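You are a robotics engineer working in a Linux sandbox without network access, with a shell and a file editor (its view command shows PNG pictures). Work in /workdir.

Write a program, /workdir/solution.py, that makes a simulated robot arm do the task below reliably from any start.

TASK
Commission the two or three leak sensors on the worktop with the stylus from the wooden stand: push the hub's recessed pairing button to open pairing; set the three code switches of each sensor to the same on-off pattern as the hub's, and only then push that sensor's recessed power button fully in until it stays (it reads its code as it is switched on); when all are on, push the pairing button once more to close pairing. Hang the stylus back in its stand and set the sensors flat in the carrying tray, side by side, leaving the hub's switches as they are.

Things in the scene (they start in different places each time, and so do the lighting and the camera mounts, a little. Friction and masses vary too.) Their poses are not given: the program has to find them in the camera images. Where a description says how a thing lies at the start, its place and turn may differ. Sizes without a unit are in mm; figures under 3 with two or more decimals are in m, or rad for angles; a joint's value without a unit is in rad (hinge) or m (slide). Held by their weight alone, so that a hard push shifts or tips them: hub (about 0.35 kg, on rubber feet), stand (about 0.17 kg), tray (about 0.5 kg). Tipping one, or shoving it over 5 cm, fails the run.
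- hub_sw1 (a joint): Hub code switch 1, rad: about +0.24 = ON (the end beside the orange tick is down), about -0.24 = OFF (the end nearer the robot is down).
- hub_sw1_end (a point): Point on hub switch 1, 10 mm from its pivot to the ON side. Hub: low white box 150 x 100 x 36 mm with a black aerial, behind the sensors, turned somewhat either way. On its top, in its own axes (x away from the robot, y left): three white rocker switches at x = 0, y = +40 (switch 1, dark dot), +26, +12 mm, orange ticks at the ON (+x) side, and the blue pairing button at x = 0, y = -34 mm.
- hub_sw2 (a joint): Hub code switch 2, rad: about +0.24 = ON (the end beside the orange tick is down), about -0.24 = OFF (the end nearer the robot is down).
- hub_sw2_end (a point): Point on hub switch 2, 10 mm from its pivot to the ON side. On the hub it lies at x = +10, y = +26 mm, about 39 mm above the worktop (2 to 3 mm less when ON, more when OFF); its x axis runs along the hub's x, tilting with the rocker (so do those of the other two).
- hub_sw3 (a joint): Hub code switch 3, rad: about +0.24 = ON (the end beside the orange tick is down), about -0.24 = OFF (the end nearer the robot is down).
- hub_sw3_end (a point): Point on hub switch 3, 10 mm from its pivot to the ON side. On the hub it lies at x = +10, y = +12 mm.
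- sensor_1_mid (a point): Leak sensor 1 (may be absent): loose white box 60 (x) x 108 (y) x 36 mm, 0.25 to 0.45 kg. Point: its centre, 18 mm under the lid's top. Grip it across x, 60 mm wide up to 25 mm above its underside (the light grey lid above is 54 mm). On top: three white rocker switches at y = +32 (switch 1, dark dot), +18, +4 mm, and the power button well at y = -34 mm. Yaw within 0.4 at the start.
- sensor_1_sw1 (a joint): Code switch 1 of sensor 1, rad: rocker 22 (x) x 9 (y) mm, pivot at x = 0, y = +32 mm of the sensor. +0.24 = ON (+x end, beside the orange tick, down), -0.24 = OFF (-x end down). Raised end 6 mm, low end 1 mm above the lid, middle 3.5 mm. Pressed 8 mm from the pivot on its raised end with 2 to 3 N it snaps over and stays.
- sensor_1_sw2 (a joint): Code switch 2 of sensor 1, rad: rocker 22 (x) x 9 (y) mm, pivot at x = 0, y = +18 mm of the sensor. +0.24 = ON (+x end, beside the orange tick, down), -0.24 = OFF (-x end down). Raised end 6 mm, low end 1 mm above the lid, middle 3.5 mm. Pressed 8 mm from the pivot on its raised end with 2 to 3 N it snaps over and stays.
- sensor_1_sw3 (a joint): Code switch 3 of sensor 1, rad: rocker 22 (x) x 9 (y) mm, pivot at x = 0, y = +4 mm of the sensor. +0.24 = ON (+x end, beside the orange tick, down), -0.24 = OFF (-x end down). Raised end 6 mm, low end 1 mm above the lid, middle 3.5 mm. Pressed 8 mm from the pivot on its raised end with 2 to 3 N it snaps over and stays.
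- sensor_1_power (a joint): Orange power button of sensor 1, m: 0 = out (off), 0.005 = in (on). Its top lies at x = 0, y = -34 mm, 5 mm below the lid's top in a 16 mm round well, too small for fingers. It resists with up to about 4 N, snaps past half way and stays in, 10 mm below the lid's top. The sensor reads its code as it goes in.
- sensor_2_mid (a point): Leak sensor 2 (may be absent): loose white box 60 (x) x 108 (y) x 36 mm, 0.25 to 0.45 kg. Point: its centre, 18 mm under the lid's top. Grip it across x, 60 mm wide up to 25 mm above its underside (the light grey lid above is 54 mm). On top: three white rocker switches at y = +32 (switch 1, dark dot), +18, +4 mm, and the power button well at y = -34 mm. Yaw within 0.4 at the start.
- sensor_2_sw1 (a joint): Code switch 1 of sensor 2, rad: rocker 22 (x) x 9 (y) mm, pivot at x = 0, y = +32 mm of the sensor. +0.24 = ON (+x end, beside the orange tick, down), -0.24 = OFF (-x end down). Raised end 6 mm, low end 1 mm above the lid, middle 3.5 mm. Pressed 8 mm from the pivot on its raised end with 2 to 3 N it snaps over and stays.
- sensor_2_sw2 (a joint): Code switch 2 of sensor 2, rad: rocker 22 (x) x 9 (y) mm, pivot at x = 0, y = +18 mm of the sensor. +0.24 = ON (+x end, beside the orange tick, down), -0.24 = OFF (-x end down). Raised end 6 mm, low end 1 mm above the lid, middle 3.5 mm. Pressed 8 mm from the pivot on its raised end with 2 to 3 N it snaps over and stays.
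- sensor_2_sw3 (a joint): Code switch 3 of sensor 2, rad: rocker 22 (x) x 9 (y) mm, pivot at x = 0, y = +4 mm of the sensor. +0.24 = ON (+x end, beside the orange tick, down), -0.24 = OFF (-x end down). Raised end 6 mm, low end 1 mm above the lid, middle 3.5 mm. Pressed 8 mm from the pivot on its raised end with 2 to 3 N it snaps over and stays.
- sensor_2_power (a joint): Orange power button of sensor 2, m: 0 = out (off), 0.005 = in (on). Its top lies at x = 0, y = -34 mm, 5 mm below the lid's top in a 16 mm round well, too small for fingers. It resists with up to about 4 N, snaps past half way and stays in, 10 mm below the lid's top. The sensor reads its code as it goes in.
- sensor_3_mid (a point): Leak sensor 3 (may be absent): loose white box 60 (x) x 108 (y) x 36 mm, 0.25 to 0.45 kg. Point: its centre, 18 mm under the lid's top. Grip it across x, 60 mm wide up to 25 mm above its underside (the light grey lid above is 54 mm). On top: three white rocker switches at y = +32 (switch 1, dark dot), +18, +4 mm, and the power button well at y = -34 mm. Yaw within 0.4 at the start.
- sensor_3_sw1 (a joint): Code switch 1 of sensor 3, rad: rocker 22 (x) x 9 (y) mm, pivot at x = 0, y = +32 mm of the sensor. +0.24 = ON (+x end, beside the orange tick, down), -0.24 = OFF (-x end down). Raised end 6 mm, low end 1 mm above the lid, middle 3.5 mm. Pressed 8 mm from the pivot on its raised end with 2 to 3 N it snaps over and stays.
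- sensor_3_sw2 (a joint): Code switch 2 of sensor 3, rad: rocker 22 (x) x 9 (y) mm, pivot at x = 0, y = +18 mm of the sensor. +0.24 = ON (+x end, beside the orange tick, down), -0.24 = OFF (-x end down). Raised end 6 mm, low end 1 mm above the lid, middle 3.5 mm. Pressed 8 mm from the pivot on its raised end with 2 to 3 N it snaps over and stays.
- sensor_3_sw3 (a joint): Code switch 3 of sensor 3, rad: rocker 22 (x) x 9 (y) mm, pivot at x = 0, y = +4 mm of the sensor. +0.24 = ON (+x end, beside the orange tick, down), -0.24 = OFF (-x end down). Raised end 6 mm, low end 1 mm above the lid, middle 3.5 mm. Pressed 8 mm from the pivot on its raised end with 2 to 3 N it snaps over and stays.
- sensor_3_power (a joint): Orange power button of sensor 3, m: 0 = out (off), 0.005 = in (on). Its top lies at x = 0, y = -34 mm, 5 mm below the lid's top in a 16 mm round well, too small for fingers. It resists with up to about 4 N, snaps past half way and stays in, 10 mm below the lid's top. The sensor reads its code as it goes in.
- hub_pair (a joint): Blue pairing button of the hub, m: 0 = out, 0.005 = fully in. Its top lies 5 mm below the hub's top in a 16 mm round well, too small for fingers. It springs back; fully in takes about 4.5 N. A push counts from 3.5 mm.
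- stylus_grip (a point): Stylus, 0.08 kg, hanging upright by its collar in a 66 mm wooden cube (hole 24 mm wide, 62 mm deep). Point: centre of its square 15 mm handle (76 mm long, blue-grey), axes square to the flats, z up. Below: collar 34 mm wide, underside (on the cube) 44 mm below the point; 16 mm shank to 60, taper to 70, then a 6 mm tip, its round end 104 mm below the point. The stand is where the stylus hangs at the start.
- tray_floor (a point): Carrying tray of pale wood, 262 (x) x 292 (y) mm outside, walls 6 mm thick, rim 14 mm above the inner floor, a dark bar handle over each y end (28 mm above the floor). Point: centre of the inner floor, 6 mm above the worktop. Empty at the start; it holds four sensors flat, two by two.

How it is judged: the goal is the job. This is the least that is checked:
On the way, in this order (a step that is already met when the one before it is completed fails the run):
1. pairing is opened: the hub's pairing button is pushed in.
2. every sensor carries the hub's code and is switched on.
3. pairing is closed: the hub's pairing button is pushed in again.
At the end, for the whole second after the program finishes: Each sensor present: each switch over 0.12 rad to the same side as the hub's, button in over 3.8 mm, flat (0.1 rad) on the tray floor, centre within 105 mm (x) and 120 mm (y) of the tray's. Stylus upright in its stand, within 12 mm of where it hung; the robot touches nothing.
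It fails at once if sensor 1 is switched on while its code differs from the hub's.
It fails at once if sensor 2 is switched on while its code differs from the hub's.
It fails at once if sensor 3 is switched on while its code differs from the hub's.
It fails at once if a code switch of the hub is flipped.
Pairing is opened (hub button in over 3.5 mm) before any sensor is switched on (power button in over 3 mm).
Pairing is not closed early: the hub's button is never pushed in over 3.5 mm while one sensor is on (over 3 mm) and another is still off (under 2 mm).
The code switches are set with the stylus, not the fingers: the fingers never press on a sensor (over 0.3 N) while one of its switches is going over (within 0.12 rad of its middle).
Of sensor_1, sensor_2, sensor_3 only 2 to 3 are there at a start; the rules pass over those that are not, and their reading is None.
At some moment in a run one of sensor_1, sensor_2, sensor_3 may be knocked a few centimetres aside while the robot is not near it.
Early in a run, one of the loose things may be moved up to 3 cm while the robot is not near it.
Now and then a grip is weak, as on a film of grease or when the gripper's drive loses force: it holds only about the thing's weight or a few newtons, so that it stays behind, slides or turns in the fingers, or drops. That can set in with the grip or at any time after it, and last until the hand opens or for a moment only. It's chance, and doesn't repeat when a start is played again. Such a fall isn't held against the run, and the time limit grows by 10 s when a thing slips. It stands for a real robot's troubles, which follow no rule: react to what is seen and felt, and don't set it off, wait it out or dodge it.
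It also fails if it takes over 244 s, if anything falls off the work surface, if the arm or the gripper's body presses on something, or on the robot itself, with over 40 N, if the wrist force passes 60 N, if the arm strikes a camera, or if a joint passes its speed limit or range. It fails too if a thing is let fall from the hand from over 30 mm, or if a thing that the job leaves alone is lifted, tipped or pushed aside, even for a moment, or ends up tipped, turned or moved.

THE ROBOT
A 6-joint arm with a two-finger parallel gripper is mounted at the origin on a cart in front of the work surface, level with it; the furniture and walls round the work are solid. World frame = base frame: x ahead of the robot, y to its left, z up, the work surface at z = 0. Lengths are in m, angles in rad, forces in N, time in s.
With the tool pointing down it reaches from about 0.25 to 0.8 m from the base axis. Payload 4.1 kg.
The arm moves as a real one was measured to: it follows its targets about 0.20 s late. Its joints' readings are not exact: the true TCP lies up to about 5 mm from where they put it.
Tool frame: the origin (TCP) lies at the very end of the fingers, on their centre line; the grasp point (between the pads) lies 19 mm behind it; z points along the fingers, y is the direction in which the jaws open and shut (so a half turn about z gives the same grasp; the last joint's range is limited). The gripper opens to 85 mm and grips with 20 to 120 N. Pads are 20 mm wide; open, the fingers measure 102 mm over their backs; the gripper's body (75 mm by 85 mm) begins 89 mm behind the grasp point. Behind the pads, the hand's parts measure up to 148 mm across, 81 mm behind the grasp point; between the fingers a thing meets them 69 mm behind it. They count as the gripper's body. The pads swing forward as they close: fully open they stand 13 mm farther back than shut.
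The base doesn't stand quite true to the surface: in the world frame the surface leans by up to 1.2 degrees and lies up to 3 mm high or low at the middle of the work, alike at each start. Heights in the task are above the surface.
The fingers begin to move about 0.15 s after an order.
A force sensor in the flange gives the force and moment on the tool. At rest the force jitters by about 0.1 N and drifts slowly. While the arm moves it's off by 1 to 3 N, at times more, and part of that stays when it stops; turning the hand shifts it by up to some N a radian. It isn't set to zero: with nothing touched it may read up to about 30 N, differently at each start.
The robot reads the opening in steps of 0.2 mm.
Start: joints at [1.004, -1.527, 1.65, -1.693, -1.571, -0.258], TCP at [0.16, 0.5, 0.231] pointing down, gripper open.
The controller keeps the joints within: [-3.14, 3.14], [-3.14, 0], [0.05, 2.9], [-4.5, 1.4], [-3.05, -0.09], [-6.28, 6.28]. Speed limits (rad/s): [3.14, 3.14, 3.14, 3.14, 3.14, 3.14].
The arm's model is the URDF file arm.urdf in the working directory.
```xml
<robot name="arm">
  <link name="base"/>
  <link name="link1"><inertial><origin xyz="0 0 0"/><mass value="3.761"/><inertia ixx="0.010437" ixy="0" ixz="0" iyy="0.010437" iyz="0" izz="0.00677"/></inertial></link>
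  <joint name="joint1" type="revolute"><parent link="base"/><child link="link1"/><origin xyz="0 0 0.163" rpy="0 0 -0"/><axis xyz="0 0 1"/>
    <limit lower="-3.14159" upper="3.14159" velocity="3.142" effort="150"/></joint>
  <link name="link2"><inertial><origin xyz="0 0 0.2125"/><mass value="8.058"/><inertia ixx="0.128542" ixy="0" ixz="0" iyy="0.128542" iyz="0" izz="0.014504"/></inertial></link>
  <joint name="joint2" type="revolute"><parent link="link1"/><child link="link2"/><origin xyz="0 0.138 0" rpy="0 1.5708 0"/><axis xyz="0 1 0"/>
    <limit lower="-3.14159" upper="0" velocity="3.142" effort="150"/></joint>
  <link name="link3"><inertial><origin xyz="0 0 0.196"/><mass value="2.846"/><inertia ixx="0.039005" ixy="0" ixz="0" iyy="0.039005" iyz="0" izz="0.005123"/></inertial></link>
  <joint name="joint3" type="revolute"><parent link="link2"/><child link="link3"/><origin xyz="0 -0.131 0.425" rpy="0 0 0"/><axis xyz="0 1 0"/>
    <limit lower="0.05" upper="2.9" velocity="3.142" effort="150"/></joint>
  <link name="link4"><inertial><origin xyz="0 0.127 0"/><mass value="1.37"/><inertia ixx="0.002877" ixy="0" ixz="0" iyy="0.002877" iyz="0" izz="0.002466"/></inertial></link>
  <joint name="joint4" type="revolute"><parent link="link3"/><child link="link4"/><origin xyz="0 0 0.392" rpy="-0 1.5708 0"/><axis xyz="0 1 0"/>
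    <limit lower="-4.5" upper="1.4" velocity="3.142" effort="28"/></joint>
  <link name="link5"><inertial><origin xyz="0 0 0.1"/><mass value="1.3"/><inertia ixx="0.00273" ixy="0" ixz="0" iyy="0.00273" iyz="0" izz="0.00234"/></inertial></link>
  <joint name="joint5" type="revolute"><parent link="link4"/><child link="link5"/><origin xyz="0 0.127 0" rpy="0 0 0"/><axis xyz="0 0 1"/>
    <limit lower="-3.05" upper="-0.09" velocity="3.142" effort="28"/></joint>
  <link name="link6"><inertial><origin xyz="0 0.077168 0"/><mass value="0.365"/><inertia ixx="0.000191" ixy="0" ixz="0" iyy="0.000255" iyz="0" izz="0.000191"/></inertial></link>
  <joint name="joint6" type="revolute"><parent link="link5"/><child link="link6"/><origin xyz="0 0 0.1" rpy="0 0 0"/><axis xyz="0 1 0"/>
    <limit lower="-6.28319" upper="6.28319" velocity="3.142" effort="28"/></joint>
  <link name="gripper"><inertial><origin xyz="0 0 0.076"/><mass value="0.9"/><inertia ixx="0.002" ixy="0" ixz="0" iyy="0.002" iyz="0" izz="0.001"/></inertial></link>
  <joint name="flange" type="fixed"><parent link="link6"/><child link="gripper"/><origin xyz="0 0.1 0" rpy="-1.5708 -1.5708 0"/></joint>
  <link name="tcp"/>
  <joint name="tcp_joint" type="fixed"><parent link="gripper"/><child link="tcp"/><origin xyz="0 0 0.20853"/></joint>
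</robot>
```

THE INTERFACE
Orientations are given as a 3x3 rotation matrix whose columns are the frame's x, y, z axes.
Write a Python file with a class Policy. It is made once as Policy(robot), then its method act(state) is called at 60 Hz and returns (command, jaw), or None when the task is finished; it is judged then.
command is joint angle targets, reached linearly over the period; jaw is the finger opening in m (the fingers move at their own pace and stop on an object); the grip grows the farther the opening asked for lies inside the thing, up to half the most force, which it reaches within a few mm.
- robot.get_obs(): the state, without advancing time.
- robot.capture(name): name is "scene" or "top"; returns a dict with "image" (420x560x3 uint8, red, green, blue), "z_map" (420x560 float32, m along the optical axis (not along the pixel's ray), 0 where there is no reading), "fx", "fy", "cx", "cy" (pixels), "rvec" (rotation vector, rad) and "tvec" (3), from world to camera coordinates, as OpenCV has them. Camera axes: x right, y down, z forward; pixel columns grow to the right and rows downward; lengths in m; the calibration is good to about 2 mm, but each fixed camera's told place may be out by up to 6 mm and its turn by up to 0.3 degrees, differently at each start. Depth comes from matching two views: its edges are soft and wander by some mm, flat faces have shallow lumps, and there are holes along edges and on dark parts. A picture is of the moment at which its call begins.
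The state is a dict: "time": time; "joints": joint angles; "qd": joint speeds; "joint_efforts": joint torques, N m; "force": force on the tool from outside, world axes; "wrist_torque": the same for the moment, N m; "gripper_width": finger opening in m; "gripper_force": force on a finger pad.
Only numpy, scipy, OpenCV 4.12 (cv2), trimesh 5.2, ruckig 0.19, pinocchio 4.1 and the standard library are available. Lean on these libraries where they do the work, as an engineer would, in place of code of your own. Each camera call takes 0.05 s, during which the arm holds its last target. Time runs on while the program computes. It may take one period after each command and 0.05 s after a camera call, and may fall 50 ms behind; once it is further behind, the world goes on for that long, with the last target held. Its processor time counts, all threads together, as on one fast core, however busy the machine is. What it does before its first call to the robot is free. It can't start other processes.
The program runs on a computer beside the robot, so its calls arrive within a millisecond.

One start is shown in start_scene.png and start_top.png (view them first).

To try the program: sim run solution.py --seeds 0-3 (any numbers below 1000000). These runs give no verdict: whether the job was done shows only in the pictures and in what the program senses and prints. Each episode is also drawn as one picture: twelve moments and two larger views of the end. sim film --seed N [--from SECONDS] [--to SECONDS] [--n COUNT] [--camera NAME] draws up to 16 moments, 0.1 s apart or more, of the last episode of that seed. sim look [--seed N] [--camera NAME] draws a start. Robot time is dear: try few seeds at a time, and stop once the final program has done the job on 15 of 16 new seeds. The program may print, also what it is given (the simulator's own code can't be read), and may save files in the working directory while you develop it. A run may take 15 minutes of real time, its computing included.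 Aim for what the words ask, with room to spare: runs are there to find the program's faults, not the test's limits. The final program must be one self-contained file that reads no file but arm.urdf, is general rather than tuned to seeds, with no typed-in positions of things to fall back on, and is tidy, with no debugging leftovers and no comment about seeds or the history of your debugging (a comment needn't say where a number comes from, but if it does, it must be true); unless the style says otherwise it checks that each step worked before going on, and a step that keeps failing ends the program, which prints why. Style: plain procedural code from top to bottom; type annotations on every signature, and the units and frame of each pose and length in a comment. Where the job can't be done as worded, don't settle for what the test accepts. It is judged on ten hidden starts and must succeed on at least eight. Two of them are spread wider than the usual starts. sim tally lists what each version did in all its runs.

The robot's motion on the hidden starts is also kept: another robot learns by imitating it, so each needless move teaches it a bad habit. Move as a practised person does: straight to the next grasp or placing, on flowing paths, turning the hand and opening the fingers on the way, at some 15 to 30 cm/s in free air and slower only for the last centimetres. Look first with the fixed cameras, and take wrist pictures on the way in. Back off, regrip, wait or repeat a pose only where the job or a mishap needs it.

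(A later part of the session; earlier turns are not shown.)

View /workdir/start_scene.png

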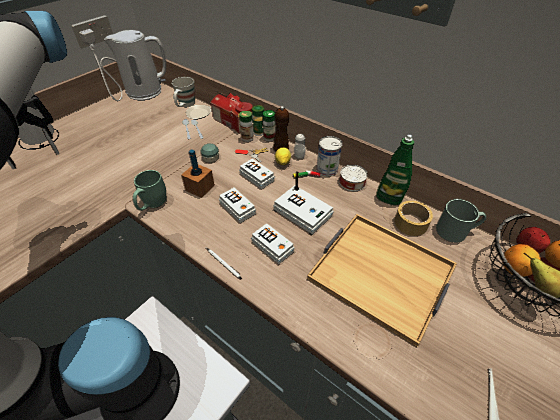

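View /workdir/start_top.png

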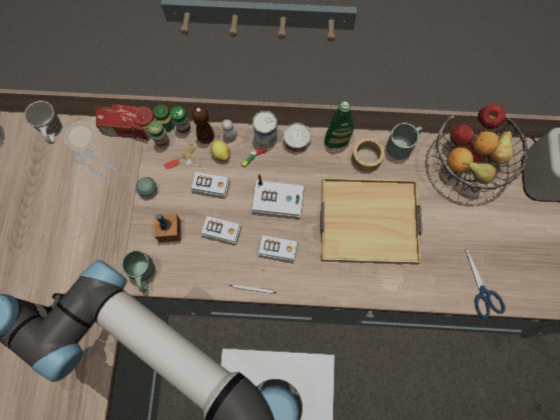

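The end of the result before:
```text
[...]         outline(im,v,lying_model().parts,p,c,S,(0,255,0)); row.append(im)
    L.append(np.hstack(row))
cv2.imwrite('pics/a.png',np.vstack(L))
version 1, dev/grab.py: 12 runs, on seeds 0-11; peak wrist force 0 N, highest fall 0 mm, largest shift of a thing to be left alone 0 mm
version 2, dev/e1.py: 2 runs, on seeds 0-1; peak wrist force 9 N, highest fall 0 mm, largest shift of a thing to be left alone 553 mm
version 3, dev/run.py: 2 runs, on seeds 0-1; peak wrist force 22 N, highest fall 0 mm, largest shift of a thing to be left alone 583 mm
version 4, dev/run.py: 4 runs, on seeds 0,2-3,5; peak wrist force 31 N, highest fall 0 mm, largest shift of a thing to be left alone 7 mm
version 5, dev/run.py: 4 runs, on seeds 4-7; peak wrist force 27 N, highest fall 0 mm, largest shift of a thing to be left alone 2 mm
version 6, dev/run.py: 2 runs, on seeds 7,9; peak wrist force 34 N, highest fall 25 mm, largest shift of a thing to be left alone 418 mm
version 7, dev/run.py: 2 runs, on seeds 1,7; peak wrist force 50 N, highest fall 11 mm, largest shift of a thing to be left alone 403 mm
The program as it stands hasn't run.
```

```bash
cd /workdir && sed -n 520,900p solution.py
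```

```bash
cd /workdir && sed -n 900,1256p solution.py
```

```text
    If it is not where it was, it is sought within reach m and span rad.
    """
    model = model_of(device, view)
    score, pose = search(view, model, [device.pose], 6 * MM)[0]
    if score < MATCH + 0.1 or gap(pose, device.pose) > 4 * MM:
        avoid = [other.pose for other in others(scene, device)]
        score, pose = search(view, model, turned(device.pose, span, 0.15), reach, avoid=avoid)[0]
    seen = score > (MATCH if gap(pose, device.pose) > 7 * MM else MATCH - 0.15)
    if seen:
        device.pose = fit(view, model, pose, LEVEL_STEPS, 4)[0]
    return seen


def follow_far(view: View, scene: Scene, hand: Array) -> None:
    """Update the devices that are in plain view, away from the hand's pose (bench)."""
    for device in [scene.hub, *scene.sensors]:
        if gap(device.pose, hand) > 0.09 and in_sight(view, device.pose, 40 * MM):
            follow(view, scene, device)


def follow_stand(view: View, scene: Scene) -> bool:
    """Update the stand's pose from a view; returns whether the stylus hangs in it."""
    matches = [(*search(view, stand_model(loaded), turned(scene.stand, 0.3, 0.15), 45 * MM)[0], loaded)
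               for loaded in (False, True)]
    score, pose, loaded = max(matches, key=lambda match: match[0])
    if score < MATCH:
        raise Failure("the stand is not to be seen")
    scene.stand = fit(view, stand_model(loaded), pose, LEVEL_STEPS, 4)[0]
    return loaded


def over_tray(scene: Scene, pose: Array) -> bool:
    """Whether a pose (bench) lies above the tray."""
    return bool((np.abs(in_frame(scene.tray, pose[:3])[:2]) < MM * np.array([131, 146])).all())


def in_tray(scene: Scene, sensor: Device) -> bool:
    """Whether a sensor lies on the tray's floor, within its walls."""
    corners = in_frame(scene.tray, place(sensor.pose, box(0, 0, 30, 54, -36)))
    return bool((np.abs(corners) < MM * np.array([129, 144, 3])).all())


def skyline(scene: Scene, start: Array, goal: Array, radius: float, stand_height: float) -> float:
    """Height (m) of the tallest thing within radius m of the straight way between two poses (bench)."""
    aerial = place(scene.hub.pose, ring(*AERIAL[:2], 5, AERIAL[2]))
    cube = place(scene.stand, box(0, 0, 33, 33, 0))
    points = np.vstack([scene.clutter, aerial, cube, [*scene.stand[:2], stand_height]])
    way, offsets = goal[:2] - start[:2], points[:, :2] - start[:2]
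    along = np.clip(offsets @ way / (way @ way + 1e-9), 0, 1)
    near = np.linalg.norm(offsets - along[:, None] * way, axis=1) < radius
    return float(points[near, 2].max(initial=TRAY_HEIGHT + LID_HEIGHT))


# ---------------------------------------------------------------- moving the arm

FAST, NEAR, CREEP = 0.28, 0.08, 0.014   # m/s: in free air, the last centimetres, into contact
TURN_RATE = 1.2                         # rad/s
FIRM = 9.0                              # N: more than any button or switch resists with
WEAK = 35.0                             # N on a pad: a sound grip reads about 60
HALF_TURN = np.diag([1.0, -1.0, -1.0, 1.0])     # between the URDF's tcp frame and hand


@dataclass
class Arm:
    """The robot, its latest state and the latest command."""
    robot: Any
    model: pin.Model
    data: pin.Data
    state: dict = field(default_factory=dict)
    joints: Array = field(default_factory=lambda: np.zeros(6))  # rad, commanded
    jaw: float = 85 * MM                                        # m, commanded
    least_width: float = 0.0            # m: an opening under this means the held thing is gone
    touches: list[Array] = field(default_factory=list)  # m: x, y (bench) and the tool's z (hand) felt there
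    loose: bool = False                 # whether the stylus was felt to slide in the fingers
    bench: Array = field(default_factory=lambda: np.eye(4))     # 4x4 from bench to world
    tool: Array = field(default_factory=lambda: np.eye(4))      # 4x4 from tool to hand


def tcp_matrix(arm: Arm, joints: Array) -> Array:
    """The 4x4 from the URDF's tcp frame to world at some joint angles (rad)."""
    pin.framesForwardKinematics(arm.model, arm.data, joints)
    return arm.data.oMf[arm.model.getFrameId("tcp")].homogeneous


def hand_matrix(arm: Arm, joints: Array) -> Array:
    """The 4x4 from hand to bench at some joint angles (rad)."""
    return np.linalg.solve(arm.bench, tcp_matrix(arm, joints)) @ HALF_TURN


def commanded(arm: Arm) -> Array:
    """The tool's pose (bench) at the latest command."""
    return to_pose(hand_matrix(arm, arm.joints) @ arm.tool)


def measured(arm: Arm) -> Array:
    """The tool's pose (bench) by the joint readings."""
    return to_pose(hand_matrix(arm, arm.state["joints"]) @ arm.tool)


def steer(arm: Arm, pose: Array) -> None:
    """Set the joint targets for a tool pose (bench) close to the latest one."""
    target = arm.bench @ to_matrix(pose) @ np.linalg.inv(arm.tool) @ HALF_TURN
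    joints = arm.joints
    for _ in range(3):
        error = pin.log6(pin.SE3(np.linalg.solve(tcp_matrix(arm, joints), target))).vector
        jacobian = pin.computeFrameJacobian(arm.model, arm.data, joints, arm.model.getFrameId("tcp"))
        joints = joints + np.linalg.solve(jacobian, error)
    within = (arm.model.lowerPositionLimit < joints) & (joints < arm.model.upperPositionLimit)
    if not within.all() or np.abs(joints - arm.joints).max() > 3.0 * PERIOD:
        raise Failure(f"the place {pose[:3].round(3)} is out of the arm's reach")
    arm.joints = joints


def tick(arm: Arm) -> Steps:
    """Send the command for one period, and notice if the held thing has gone."""
    yield arm.joints, arm.jaw
    if arm.state["gripper_width"] < arm.least_width:
        arm.least_width = 0.0
        raise Slip


def plan(start: Array, legs: Sequence[Leg], blend: float) -> Array:
    """Poses (bench), one per period, along straight legs whose corners are rounded over blend s."""
    poses, times = [start], [0.0]
    for goal, speed in legs:
        change = goal - poses[-1]
        change[3] = (change[3] + np.pi) % (2 * np.pi) - np.pi
        poses.append(poses[-1] + change)
        times.append(times[-1] + max(np.linalg.norm(change[:3]) / speed, np.abs(change[3:]).max() / TURN_RATE, 1e-6))
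    window = np.hanning(round(blend / PERIOD) + 2)[1:-1]
    clock = np.arange(2 - len(window), times[-1] / PERIOD + len(window)) * PERIOD
    return np.array([np.convolve(np.interp(clock, times, column), window / window.sum(), "valid")
                     for column in np.transpose(poses)]).T


def move(arm: Arm, legs: Sequence[Leg], blend: float = 0.35) -> Steps:
    """Take the tool along legs in free air."""
    for pose in plan(commanded(arm), legs, blend):
        steer(arm, pose)
        yield from tick(arm)


def lower(arm: Arm, legs: Sequence[Leg], watch_below: float, limit: float, blend: float = 0.2) -> Steps:
    """Take the tool along legs that end going down, until it is pushed up with limit N.

    The force counts from its level above the height watch_below (m, bench). Returns whether
    the limit was met, and the trace since that height: rows of tool height (m) and force (N).
    """
    path = plan(commanded(arm), legs, blend)
    descent = np.flatnonzero(np.diff(path[:, 2], prepend=np.inf) > 1e-6).max(initial=0)
    free, trace = [arm.state["force"][2]], []
    for index, pose in enumerate([*path, *[path[-1]] * 20]):
        steer(arm, pose)
        yield from tick(arm)
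        height, force = measured(arm)[2], arm.state["force"][2]
        if index >= len(path) and height < pose[2] + 3 * MM:
            break
        if not trace and (height > watch_below or index < descent + 15):
            free.append(force)
            continue
        trace.append((height, force - np.median(free[-20:])))
        if trace[-1][1] > limit:
            arm.joints = arm.state["joints"].copy()     # drop what the lagging arm has yet to go
            return True, np.array(trace)
    return False, np.array(trace or [(height, 0.0)])


def settle(arm: Arm, within: float) -> Steps:
    """Let the lagging arm come within some m of its target."""
    for _ in range(40):
        if np.linalg.norm(measured(arm)[:3] - commanded(arm)[:3]) < within:
            return
        yield from tick(arm)


def work_jaws(arm: Arm, opening: float) -> Steps:
    """Send the fingers to an opening (m) and wait until they have arrived or stopped on a thing."""
    arm.jaw, arm.least_width = opening, 0.0
    widths = []
    for count in range(90):
        yield from tick(arm)
        widths.append(arm.state["gripper_width"])
        if abs(widths[-1] - opening) < 2 * MM or (count > 18 and np.ptp(widths[-5:]) < 0.5 * MM):
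            return


def over(start: Array, goal: Array, height: float) -> list[Leg]:
    """Legs from one pose to another (bench) that cross at or above a height (m)."""
    legs = [(start + (height - start[2]) * Z, FAST)] if start[2] < height else []
    return legs + [(goal + max(height - goal[2], 0) * Z, FAST), (goal, 0.6 * FAST)]


def look(arm: Arm, scene: Scene, camera: str = "scene") -> View:
    """Take a picture, and bring the arm's state to the same moment."""
    arm.state = arm.robot.get_obs()
    return make_view(camera, arm.robot.capture(camera), scene.benches[camera])


def stand_aside(arm: Arm, spot: Array) -> Steps:
    """Lift the hand and swing it well away from a spot (bench), so that the cameras see that."""
    here = commanded(arm)
    raised = here + max(0.22 - here[2], 0) * Z
    aside = upright(np.r_[0.45, spot[1] + (-0.45 if spot[1] > 0.05 else 0.45), raised[2]], np.pi / 2)
    yield from move(arm, [(raised, FAST), (aside, FAST)])
    yield from settle(arm, 10 * MM)


def let_go(arm: Arm, scene: Scene, opening: float) -> Steps:
    """Open the fingers to an opening (m), and look over the rest of the worktop meanwhile."""
    arm.jaw, arm.least_width = opening, 0.0
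    yield from tick(arm)
    view = look(arm, scene, "top")
    follow_far(view, scene, measured(arm))
    if not any(in_tray(scene, sensor) for sensor in scene.sensors) and gap(measured(arm), scene.tray) > 0.4:
        score, pose = search(view, replace(tray_model(), shaded=False), turned(scene.tray, 0.15, 0.05), 48 * MM, 4 * MM)[0]
        scene.tray = pose if score > MATCH else scene.tray
    yield from work_jaws(arm, opening)


# ---------------------------------------------------------------- the stylus

STYLUS_TOP = STAND_HEIGHT + 82 * MM     # m above the worktop as it hangs
TIP_TO_COLLAR = 63 * MM                 # m from the tip's end up to the collar's centre
HANG_DEPTH = 60 * MM                    # m from the stand's top down to the hanging tip
GRIP_RISE = 14 * MM                     # m from the stand's top up to the fingertips: just over the collar
PAD_CENTRE = 19 * MM                    # m from the TCP back to the grasp point
STYLUS_OPENING = 45 * MM
TRIES = 4


def sight_stylus(arm: Arm, view: View, slack: float) -> bool:
    """Measure where the held stylus is and correct the tool; returns False if it has slipped.

    A change of up to slack m is an error of arm or camera, and is taken to be level. A larger
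    one is a slip: the stylus has slid along the fingers or swung between their pads.
    """
    hand = hand_matrix(arm, arm.state["joints"])
    expected = to_pose(hand @ arm.tool @ to_matrix(TIP_TO_COLLAR * Z))
    if not in_sight(view, expected):
        return True
    model, level, swing_step = held_model(), (0.8 * MM * X, 0.8 * MM * Y), 0.012 * PITCH
    score, collar = search(view, model, [expected], slack + 4 * MM, 2 * MM)[0]
    collar = fit(view, model, collar, level, 4)[0]
    swing = fit(view, model, collar, (*level, swing_step), 3)[0][4] - expected[4]
    as_before = gap(collar, expected) < slack and abs(swing) < 0.06 and score > MATCH - 0.05
    if not as_before or score < MATCH + 0.1:
        pads = hand @ to_matrix(PAD_CENTRE * Z)
        in_pads = np.linalg.solve(pads, to_matrix(expected))
        guesses = [to_pose(pads @ to_matrix(angle * PITCH) @ in_pads @ to_matrix(slide * Z))
                   for angle in np.arange(-0.75, 0.76, 0.15) for slide in np.arange(-70, 21, 10) * MM]
        best, slipped = search(view, model, guesses, 6 * MM)[0]
        if best > max(MATCH, score + 0.06 if as_before else 0):
            ray = slipped[:3] - view.eye
            slipped[:3] = view.eye + ray * ((expected[:3] - view.eye) @ hand[:3, 1]) / (ray @ hand[:3, 1])
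            across = to_matrix(expected[3] * YAW)[:3, 0]
            slipped = fit(view, model, slipped, (0.8 * MM * np.r_[across, 0, 0, 0], 0.8 * MM * Z, swing_step), 6)[0]
            arm.tool = np.linalg.solve(hand, to_matrix(slipped) @ to_matrix(-TIP_TO_COLLAR * Z))
            arm.touches = []
            return False
    if as_before:
        arm.tool[:3, 3] = np.linalg.solve(hand, np.r_[place(collar, -TIP_TO_COLLAR * Z[:3]), 1])[:3]
        view.blind = [place(collar, 1.15 * corners) for _, corners in model.parts]
    return True


def hand_lead(arm: Arm) -> Array:
    """How far (m, bench, level) the camera sees the upright stylus beside the hand's told place."""
    return np.r_[(hand_matrix(arm, arm.joints)[:3, :3] @ arm.tool[:3, 3])[:2], 0, 0, 0, 0]


def carry_stylus(arm: Arm, scene: Scene, point: Array) -> Steps:
    """Bring the stylus upright with its tip to a point (m, bench), clear of all on the way.

    Returns the view taken there, and whether the stylus still sits in the hand as it did.
    """
    start = commanded(arm)
    goal = upright(point, start[3])
    if len(arm.touches) > 1:            # the heights felt so far lie on a slightly sloping plane
        touches = np.array(arm.touches)
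        terms = np.c_[touches[:, :2] - point[:2], np.ones(len(touches))]
        arm.tool[2, 3] = np.linalg.solve(terms.T @ terms + np.diag([0.01, 0.01, 0]), terms.T @ touches[:, 2])[2]
    yield from move(arm, over(commanded(arm), goal, skyline(scene, start, goal, 30 * MM, STAND_HEIGHT) + 15 * MM))
    yield from settle(arm, 2 * MM)
    view = look(arm, scene)
    return view, sight_stylus(arm, view, 6 * MM + 0.012 * gap(start, goal))


def grip_stylus(arm: Arm) -> Steps:
    """Close the fingers; returns whether they hold the stylus's handle."""
    yield from work_jaws(arm, 6 * MM)
    held = 11 * MM < arm.state["gripper_width"] < 18 * MM and arm.state["gripper_force"] > WEAK
    arm.least_width, arm.loose, arm.touches = 10 * MM * held, False, []
    return held


def take_stylus(arm: Arm, scene: Scene) -> Steps:
    """Grip the hanging stylus and lift it out of the stand; its tip becomes the tool."""
    for _ in range(TRIES):
        arm.tool, arm.jaw = np.eye(4), STYLUS_OPENING
        yaw = scene.stand[3] + np.pi / 2 * np.round((np.pi / 2 - scene.stand[3]) / (np.pi / 2))
        above = upright(np.r_[scene.stand[:2], STYLUS_TOP + 30 * MM], yaw) - scene.stand_lead
        yield from move(arm, over(commanded(arm), above, above[2]))
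        if not follow_stand(look(arm, scene), scene):
            yield from hang_stylus(arm, scene)
            continue
        if gap(scene.stand, scene.home) > 15 * MM:      # it has been moved, and not by the hand
            scene.home = scene.stand
        grip = upright(scene.stand + GRIP_RISE * Z, yaw) - scene.stand_lead
        above = upright(np.r_[grip[:2], STYLUS_TOP + 12 * MM], yaw)
        yield from move(arm, [(above, FAST), (grip + 25 * MM * Z, 0.16), (grip, NEAR)], 0.25)
        yield from settle(arm, 6 * MM)
        with suppress(Slip):
            if (yield from grip_stylus(arm)):
                hanging = to_matrix(upright(scene.stand - HANG_DEPTH * Z, yaw))
                arm.tool = np.linalg.solve(hand_matrix(arm, arm.state["joints"]), hanging)
                arm.touches = [np.r_[grip[:2], arm.tool[2, 3]]]
                yield from move(arm, [(commanded(arm) + (HANG_DEPTH + 22 * MM) * Z, 0.18)], 0.25)
                yield from settle(arm, 6 * MM)
                view = look(arm, scene)
                if sight_stylus(arm, view, 12 * MM):
                    scene.stand_lead = hand_lead(arm)
                    follow_far(view, scene, measured(arm))
                    return
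                yield from hang_stylus(arm, scene)
        print("the grip on the stylus did not hold; trying again")
        yield from work_jaws(arm, STYLUS_OPENING)
    raise Failure("the stylus could not be taken from its stand")


def find_fallen_stylus(arm: Arm, scene: Scene, near: Array) -> Array:
    """Pose (bench, as in lying_model) of the stylus that fell near a pose (bench)."""
    top, side, model = look(arm, scene, "top"), look(arm, scene), lying_model()
    height = 17 * MM + TRAY_HEIGHT * over_tray(scene, near)
    resting = np.r_[near[:2], height, 0, 0.12, 0]       # on its collar and the end of its handle
    score, pose = search(top, model, turned(resting, np.pi, np.pi / 18), 0.2)[0]
    if score < MATCH:
        raise Failure("the fallen stylus is not to be seen")
    pose = fit(top, model, pose, LEVEL_STEPS, 5)[0]
    # Seen from the side, it may turn out to be propped up on something.
    sight = np.r_[(top.eye - pose[:3]) / (top.eye[2] - pose[2]), 0, 0, 0]
    propped = [pose + rise * sight + tilt * PITCH
               for rise in np.arange(0, 61, 6) * MM for tilt in np.arange(-0.8, 0.61, 0.1)]
    score, other = search(side, model, propped, 3 * MM)[0]
    if in_sight(side, pose) and score > max(MATCH, search(side, model, [pose], 6 * MM)[0][0] + 0.05):
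        pose = pose + (other[2] - pose[2]) * sight + (other[4] - pose[4]) * PITCH
        pose = fit(top, model, pose, LEVEL_STEPS, 4)[0]
    return pose


def pick_up_stylus(arm: Arm, scene: Scene) -> Steps:
    """Find the stylus that has left the hand; unless it hangs in its stand, pick it up and right it.

    The hand leans towards the handle's end for this grip, so that it need not lie level afterwards.
    Where the wrist has no room for that, the stylus is first laid in the empty tray.
    """
    print("the stylus has left the hand; looking for it")
    arm.tool = np.eye(4)
    near = measured(arm)
    for _ in range(TRIES):
        yield from work_jaws(arm, 36 * MM)
        yield from stand_aside(arm, near)
        if follow_stand(look(arm, scene, "scene" if measured(arm)[1] > 0 else "top"), scene):
            return
        near = lying = find_fallen_stylus(arm, scene, near)
        wrist = place(upright(lying, lying[3]), 0.17 * X[:3])
        lean = 0.42 if 0.42 < np.linalg.norm(wrist[:2]) < 0.78 and wrist[0] < 0.7 else 0.0
        point = place(lying, 45 * MM * X[:3])
        grip = np.r_[point[:2], point[2] - (3 if lean else 6) * MM, lying[3], lean, 0] - scene.stand_lead
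        above = grip + (0.22 - grip[2]) * Z
        legs = [(above, FAST), (grip + 50 * MM * Z, 0.18), (grip + 10 * MM * Z, NEAR), (grip, 0.02)]
        touched, _ = yield from lower(arm, legs, grip[2] + 55 * MM, 4.0)
        if touched:
            yield from move(arm, [(commanded(arm) + 3 * MM * Z, NEAR)], 0.15)
        if not (yield from grip_stylus(arm)):
            continue
        tip = to_matrix(lying) @ to_matrix(np.pi / 2 * PITCH) @ to_matrix(-TIP_TO_COLLAR * Z)
        tool = np.linalg.solve(hand_matrix(arm, arm.state["joints"]), tip)
        if lean:
            righted = to_pose(to_matrix(upright(scene.stand + 60 * MM * Z, 0.0)) @ np.linalg.inv(tool))
            yield from move(arm, [(grip + 30 * MM * Z, NEAR), (above, FAST), (righted, FAST)])
            arm.tool = tool
```

```text
            arm.tool = tool
            return
        near = upright(scene.tray, np.pi / 2)
        legs = over(commanded(arm), near + 45 * MM * Z, 0.2) + [(near + 15 * MM * Z, NEAR), (near, 0.02)]
        yield from lower(arm, legs, near[2] + 50 * MM, 4.0)
    raise Failure("the fallen stylus could not be picked up")


def hang_stylus(arm: Arm, scene: Scene) -> Steps:
    """Lower the stylus into its stand and let go; the hand becomes the tool again."""
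    for _ in range(2 * TRIES):
        with suppress(Slip):
            if not arm.least_width:
                yield from pick_up_stylus(arm, scene)
            if not arm.least_width:
                return
            view, held = yield from carry_stylus(arm, scene, scene.stand + 22 * MM * Z)
            if not held:
                continue
            follow_stand(view, scene)
            homeward = np.clip((scene.home - scene.stand) * (X + Y), -1.5 * MM, 1.5 * MM)
            mouth = upright(scene.stand + homeward, commanded(arm)[3])
            seat = mouth - HANG_DEPTH * Z
            legs = [(mouth + 10 * MM * Z, 0.15), (seat + 7 * MM * Z, NEAR), (seat - 15 * MM * Z, 0.018)]
            _, trace = yield from lower(arm, legs, mouth[2] + 8 * MM, 3.5)
            if trace[-1, 0] < seat[2] + 15 * MM:
                yield from let_go(arm, scene, STYLUS_OPENING)
                arm.tool = np.eye(4)
                return
            print("the stylus stopped short of its seat; trying again")
    raise Failure("the stylus could not be hung in its stand")


# ---------------------------------------------------------------- pushing switches and buttons

HOP = 13 * MM                           # m over the lid, from one switch to the next
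GIVE = 0.1 * MM                         # m per N that stylus and hand yield, unseen by the joints
SNAP = 1.6                              # N: least fall of the force as something snaps over
BUTTON = MM * np.array([0, WELL_Y, -10])    # the pushed button's top, in a device's frame
BARE_LID = MM * np.array([0, -14, 0])       # between the switches and the well, in the same frame


def aim(arm: Arm, scene: Scene, device: Device, point: Array) -> Steps:
    """Hover over a point (m, the device's frame) and sight stylus and device; returns the view."""
    if arm.loose or arm.state["gripper_force"] < WEAK:
        raise Slip
    for _ in range(TRIES + 1):
        before = device.pose
        view, held = yield from carry_stylus(arm, scene, place(device.pose, np.r_[point[:2], device.hover]))
        if not held:
            raise Slip
        if in_sight(view, device.pose):
            if not follow(view, scene, device) and not follow(view, scene, device, 0.2, np.pi / 2):
                raise Failure(f"{device.name} is not to be seen")
        elif device.hover < 0.1:        # the wrist is in the way, and moves out of it as it rises
            device.hover += 50 * MM
            continue
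        if gap(device.pose, before) < 10 * MM:
            device.lead = hand_lead(arm)
            follow_far(view, scene, device.pose)
            return view
    raise Failure(f"{device.name} does not stay in its place")


def push(arm: Arm, device: Device, point: Array, clear: float, limit: float = FIRM, speed: float = CREEP) -> Steps:
    """Push the tip straight down at a point (m, the device's frame) until it meets limit N.

    Above clear (m over the lid) nothing is in the way. Returns how far above the point the tip
    stopped (m), and by how much the force fell on the way (N), as it does when something snaps over.
    """
    start = commanded(arm)
    goal = upright(place(device.pose, point), start[3])
    above = goal + (HOP - point[2]) * Z
    legs = [(start + max(above[2] - start[2], 0) * Z, 0.12), (above, 0.12),
            (goal + (clear - point[2]) * Z, NEAR), (goal - 18 * MM * Z, speed)]
    _, trace = yield from lower(arm, legs, device.pose[2] + clear + 2 * MM, limit)
    heights, forces = trace.T
    excess = heights[-1] + GIVE * forces[-1] - goal[2]
    if excess < -4.5 * MM:              # nothing is that deep: the handle has slid up
        arm.tool[2, 3] -= excess
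        arm.loose, arm.touches = True, []
    return excess, float((np.maximum.accumulate(forces) - forces).max())


def correct_height(arm: Arm, view: View, excess: float) -> None:
    """The tip is excess m lower than thought: move the tool down along the camera's line of sight."""
    hand = hand_matrix(arm, arm.state["joints"])
    ray = measured(arm)[:3] - view.eye
    arm.tool[:3, 3] -= hand[:3, :3].T @ ray * excess / ray[2]
    arm.touches.append(np.r_[hand[:2, 3], arm.tool[2, 3]])


def feel_lid(arm: Arm, scene: Scene, device: Device) -> Steps:
    """After a push that went amiss, find the tip's true height by touching the bare lid."""
    print(f"a push on {device.name} did not end as it should; feeling for the lid")
    view = yield from aim(arm, scene, device, BARE_LID)
    excess, _ = yield from push(arm, device, BARE_LID, 10 * MM)
    if not arm.loose:
        arm.touches = []
        correct_height(arm, view, excess)


def push_button(arm: Arm, scene: Scene, device: Device, view: View) -> Steps:
    """Push the button in a device's well fully in, having aimed at it in view."""
    for attempt in range(TRIES):
        excess, fall = yield from push(arm, device, BUTTON, 2 * MM)
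        # Deep down, the tip is in the well. A power button also snaps, unless it is in already.
        if excess < 4 * MM and (device.is_hub or fall > SNAP or attempt > 0):
            if not arm.loose:
                correct_height(arm, view, excess)
            return
        yield from feel_lid(arm, scene, device)
        view = yield from aim(arm, scene, device, BUTTON)
    raise Failure(f"the button of {device.name} could not be pushed in")


def rocker_end(device: Device, index: int, on: bool) -> Array:
    """Where the tip ends (m, the device's frame) when it has pushed a switch ON or OFF."""
    return MM * np.array([7.5 if on else -7.5, switch_y(device.is_hub, index), 1.7])


def push_pairing(arm: Arm, scene: Scene) -> Steps:
    """Push the hub's pairing button once."""
    view = yield from aim(arm, scene, scene.hub, BUTTON)
    yield from push_button(arm, scene, scene.hub, view)


def settle_code(arm: Arm, scene: Scene) -> Steps:
    """Where the cameras leave a hub switch in doubt, touch its supposedly low end very lightly."""
    hub = scene.hub
    for index in np.flatnonzero(np.abs(hub.code) < 0.75 * SURE):
        on = hub.code[index] > 0
        yield from aim(arm, scene, hub, BUTTON)
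        excess, _ = yield from push(arm, hub, rocker_end(hub, index, on), 9 * MM, 1.4, 0.004)
        hub.code[index] = SURE if on == (excess < 1.5 * MM) else -SURE


def commission(arm: Arm, scene: Scene, sensor: Device) -> Steps:
    """Set a sensor's switches to the hub's code, check them, and only then switch it on."""
    yield from settle_code(arm, scene)
    wanted = np.where(scene.hub.code > 0, 1, -1)
    for _ in range(TRIES + 1):
        unset = np.flatnonzero(sensor.code * wanted < SURE)
        if len(unset):
            view = yield from aim(arm, scene, sensor, rocker_end(sensor, unset[0], wanted[unset[0]] > 0))
        for index in unset:
            doubtful = sensor.code[index] * wanted[index] > -SURE
            sensor.code[index] = 0
            excess, fall = yield from push(arm, sensor, rocker_end(sensor, index, wanted[index] > 0), 8 * MM)
            if not (fall > SNAP and abs(excess) < 3.5 * MM or doubtful and abs(excess) < 1.5 * MM):
                yield from feel_lid(arm, scene, sensor)
                break
            correct_height(arm, view, 0.7 * excess)
            sensor.code[index] = 2 * SURE * wanted[index]
        view = yield from aim(arm, scene, sensor, BUTTON)
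        sensor.code = np.clip(sensor.code, -1.6 * SURE, 1.6 * SURE) + read_switches(view, sensor, sensor.pose)
        if (sensor.code * wanted >= SURE).all():
            yield from push_button(arm, scene, sensor, view)
            sensor.button_depth = -BUTTON[2]
            return
        sensor.hover += 12 * MM         # for a fresh view, with the shadows elsewhere
    raise Failure(f"the switches of {sensor.name} could not be set to the hub's code")


def with_stylus(arm: Arm, scene: Scene, device: Device) -> Steps:
    """Do the stylus's work on one device; after a slip, take the stylus afresh from its stand."""
    for _ in range(TRIES):
        try:
            yield from push_pairing(arm, scene) if device.is_hub else commission(arm, scene, device)
            return
        except Slip:
            print("the stylus has slipped; taking it afresh")
            yield from hang_stylus(arm, scene)
            yield from take_stylus(arm, scene)
    raise Failure("the stylus keeps slipping")


def round_trip(scene: Scene) -> list[Device]:
    """The sensors in the order that gives the shortest way from the hub and back."""
    orders = [[scene.hub, *order, scene.hub] for order in itertools.permutations(scene.sensors)]
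    lengths = [sum(gap(a.pose, b.pose) for a, b in itertools.pairwise(order)) for order in orders]
    return orders[int(np.argmin(lengths))][1:-1]


# ---------------------------------------------------------------- the sensors into the tray

GRIP_DEPTH = 35 * MM                    # m from a sensor's lid down to the TCP
LOOK_HEIGHT = 0.125                     # m: from here the open hand hides nothing of a sensor
SENSOR_OPENING = 76 * MM
SLOTS = MM * np.array([(47, 64), (-47, 64), (-47, -64)])    # the sensors' centres, in the tray's frame


def room(scene: Scene, sensor: Device, points: Array) -> float:
    """Least level distance (m) from points (m, bench) to the hub and the sensors but this one."""
    return min(float((np.abs(in_frame(other.pose, points)[:, :2])
                      - MM * np.array((50, 75) if other.is_hub else (30, 54))).max(1).min())
               for other in others(scene, sensor))


def finger_corners(opening: float, along: float) -> Array:
    """Corners (m, a sensor's frame) of the fingers, at an opening and a place along it (m)."""
    return np.vstack([box(side * (opening / MM / 2 + 6), along / MM, 6, 11, 0) for side in (-1, 1)])


def choose_grip(scene: Scene, sensor: Device) -> tuple[float, float, float]:
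    """Room for the fingers, their opening and their place along the sensor (all m) for the best grip."""
    grips = [(room(scene, sensor, place(sensor.pose, finger_corners(opening, along))), opening, along)
             for opening in (SENSOR_OPENING, 68 * MM) for along in MM * np.array([0, -12, 12, -24, 24, -36, 36])]
    return max(grips, key=lambda grip: min(grip[0], 4 * MM) + 0.3 * grip[1] - 0.05 * abs(grip[2]))


def choose_slot(scene: Scene, sensor: Device, along: float) -> Array:
    """Pose (bench) of the lid in the tray: the next slot, or the nearest place that is free."""
    slot = SLOTS[sum(in_tray(scene, other) for other in scene.sensors if other is not sensor)]
    outline = np.vstack([box(0, 0, x, y, 0) for x in (0, 30) for y in (0, 27, 54)] + [finger_corners(SENSOR_OPENING, along)])
    spots = sorted(itertools.product(np.arange(-67, 68, 19) * MM, np.arange(-72, 73, 12) * MM),
                   key=lambda spot: gap(np.array(spot), slot))
    for spot in [slot, *spots]:
        pose = upright(place(scene.tray, np.r_[spot, LID_HEIGHT]), scene.tray[3])
        if room(scene, sensor, place(pose, outline)) > 4 * MM:
            return pose
    raise Failure(f"the tray has no free place for {sensor.name}")


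def take_sensor(arm: Arm, scene: Scene, sensor: Device) -> Steps:
    """Grip a sensor across its width; returns the hand's pose in the sensor's frame."""
    start = commanded(arm)
    across = (np.pi / 2 - np.pi * np.round(sensor.pose[3] / np.pi)) * YAW   # the lesser turn of two
    above = sensor.pose + (LOOK_HEIGHT - LID_HEIGHT) * Z + across - sensor.lead
    arm.jaw = SENSOR_OPENING
    yield from move(arm, over(start, above, skyline(scene, start, above, 60 * MM, STYLUS_TOP) + 15 * MM))
    view = look(arm, scene)
    if in_sight(view, sensor.pose, 40 * MM) and not follow(view, scene, sensor):
        raise Slip
    _, arm.jaw, along = choose_grip(scene, sensor)
    in_sensor = along * Y - GRIP_DEPTH * Z + across
    grip = to_pose(to_matrix(sensor.pose) @ to_matrix(in_sensor)) - sensor.lead
    legs = [(grip + 70 * MM * Z, FAST), (grip + 38 * MM * Z, 0.15), (grip, NEAR)]
    _, trace = yield from lower(arm, legs, grip[2] + 48 * MM, 6.0, 0.25)
    if trace[-1, 0] > grip[2] + 12 * MM:
        raise Slip
    arm.jaw = 40 * MM
    yield from tick(arm)
    follow_far(look(arm, scene), scene, grip)
    yield from work_jaws(arm, 40 * MM)
    if not 53 * MM < arm.state["gripper_width"] < 64 * MM or arm.state["gripper_force"] < WEAK:
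        raise Slip
    arm.least_width = 45 * MM
    return in_sensor


def set_down(arm: Arm, scene: Scene, sensor: Device, in_sensor: Array) -> Steps:
    """Carry the held sensor to a free place in the tray, lower it until it rests, and let go.

    in_sensor is the hand's pose in the sensor's frame.
    """
    for attempt in range(2):
        start = commanded(arm)
        slot = choose_slot(scene, sensor, in_sensor[1]) + (np.pi / 2 - in_sensor[3]) * YAW
        goal = to_pose(to_matrix(slot) @ to_matrix(in_sensor)) - scene.hub.lead
        height = skyline(scene, start, goal, 80 * MM, STYLUS_TOP) + 22 * MM
        legs = over(start, goal + 42 * MM * Z, height) + [(goal + 7 * MM * Z, NEAR), (goal - 20 * MM * Z, 0.02)]
        landed, trace = yield from lower(arm, legs, goal[2] + 46 * MM, 7.0, 0.35)
        if not landed:
            raise Failure(f"{sensor.name} does not meet the tray's floor")
        if trace[-1, 0] < goal[2] + 22 * MM or attempt:
            break
        print(f"{sensor.name} landed too high; looking at the tray again")
        yield from stand_aside(arm, slot)
        for camera in ("top", "scene"):
            follow_far(look(arm, scene, camera), replace(scene, sensors=others(scene, sensor)[1:]), commanded(arm))
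    sensor.pose = slot
    yield from let_go(arm, scene, SENSOR_OPENING)


def find_again(arm: Arm, scene: Scene, sensor: Device) -> Steps:
    """After a mishap with a sensor, open the hand, lift it and find where the sensor now lies."""
    print(f"no hold of {sensor.name}; looking for it")
    here = measured(arm)
    yield from work_jaws(arm, SENSOR_OPENING)
    yield from move(arm, [(upright(np.r_[here[:2], max(here[2], LOOK_HEIGHT)], here[3]), FAST)])
    for camera in ("scene", "top"):
        if camera == "top":
            yield from stand_aside(arm, here)
        yield from settle(arm, 20 * MM)
        view = look(arm, scene, camera)
        sensor.pose = upright(np.r_[here[:2], LID_HEIGHT], 0.0)
        if follow(view, scene, sensor, 0.2, np.pi):
            points = point_cloud(view)
            local = np.abs(in_frame(sensor.pose, points))
            lid = np.median(points[(local[:, 0] < 20 * MM) & (local[:, 1] < 40 * MM), 2])
            rise = lid - LID_HEIGHT if lid > LID_HEIGHT + 20 * MM else TRAY_HEIGHT * over_tray(scene, sensor.pose)
            sight = np.r_[view.eye - sensor.pose[:3], 0, 0, 0]
            sensor.pose = sensor.pose + rise * sight / sight[2]
            return
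    raise Failure(f"{sensor.name} is not to be seen lying face up")


def fill_tray(arm: Arm, scene: Scene) -> Steps:
    """Set all the sensors in the tray, the nearest first unless it is hemmed in, and lift the hand."""
    for _ in range(len(scene.sensors) + 2 * TRIES):
        here = commanded(arm)
        waiting = [sensor for sensor in scene.sensors if not in_tray(scene, sensor)]
        if waiting:
            sensor = min(waiting, key=lambda sensor: (choose_grip(scene, sensor)[0] < 3 * MM, gap(sensor.pose, here)))
            try:
                in_sensor = yield from take_sensor(arm, scene, sensor)
                yield from set_down(arm, scene, sensor, in_sensor)
            except Slip:
                yield from find_again(arm, scene, sensor)
            continue
        yield from move(arm, [(here + max(LOOK_HEIGHT - here[2], 0) * Z, FAST)])
        yield from settle(arm, 5 * MM)
        for camera in ("scene", "top"):
            view = look(arm, scene, camera)
            for sensor in scene.sensors:
                if in_sight(view, sensor.pose, 40 * MM):
                    follow(view, scene, sensor)
        if all(in_tray(scene, sensor) for sensor in scene.sensors):
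            return
    raise Failure("the sensors could not all be set in the tray")


# ---------------------------------------------------------------- the job

def job(arm: Arm) -> Steps:
    """The whole job from top to bottom."""
    arm.joints = arm.state["joints"].copy()
    shots = {name: arm.robot.capture(name) for name in ("scene", "top")}
    arm.bench = find_bench([make_view(name, shot, np.eye(4)) for name, shot in shots.items()])
    scene = survey(shots, arm.bench)
    yield from take_stylus(arm, scene)
    for device in [scene.hub, *round_trip(scene), scene.hub]:
        yield from with_stylus(arm, scene, device)
    yield from hang_stylus(arm, scene)
    yield from fill_tray(arm, scene)
    if not follow_stand(look(arm, scene, "top"), scene):
        raise Failure("the stylus no longer hangs in its stand")
    print("done")


class Policy:
    """Runs the job one period at a time."""

    def __init__(self, robot: Any) -> None:
        cv2.setNumThreads(1)
        model = pin.buildModelFromUrdf("arm.urdf")
        self.arm = Arm(robot, model, model.createData())
        self.steps = job(self.arm)

    def act(self, state: dict) -> Command | None:
        self.arm.state = state
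        try:
            return next(self.steps, None)
        except Failure as failure:
            print(f"stopped: {failure}")
            return None
```

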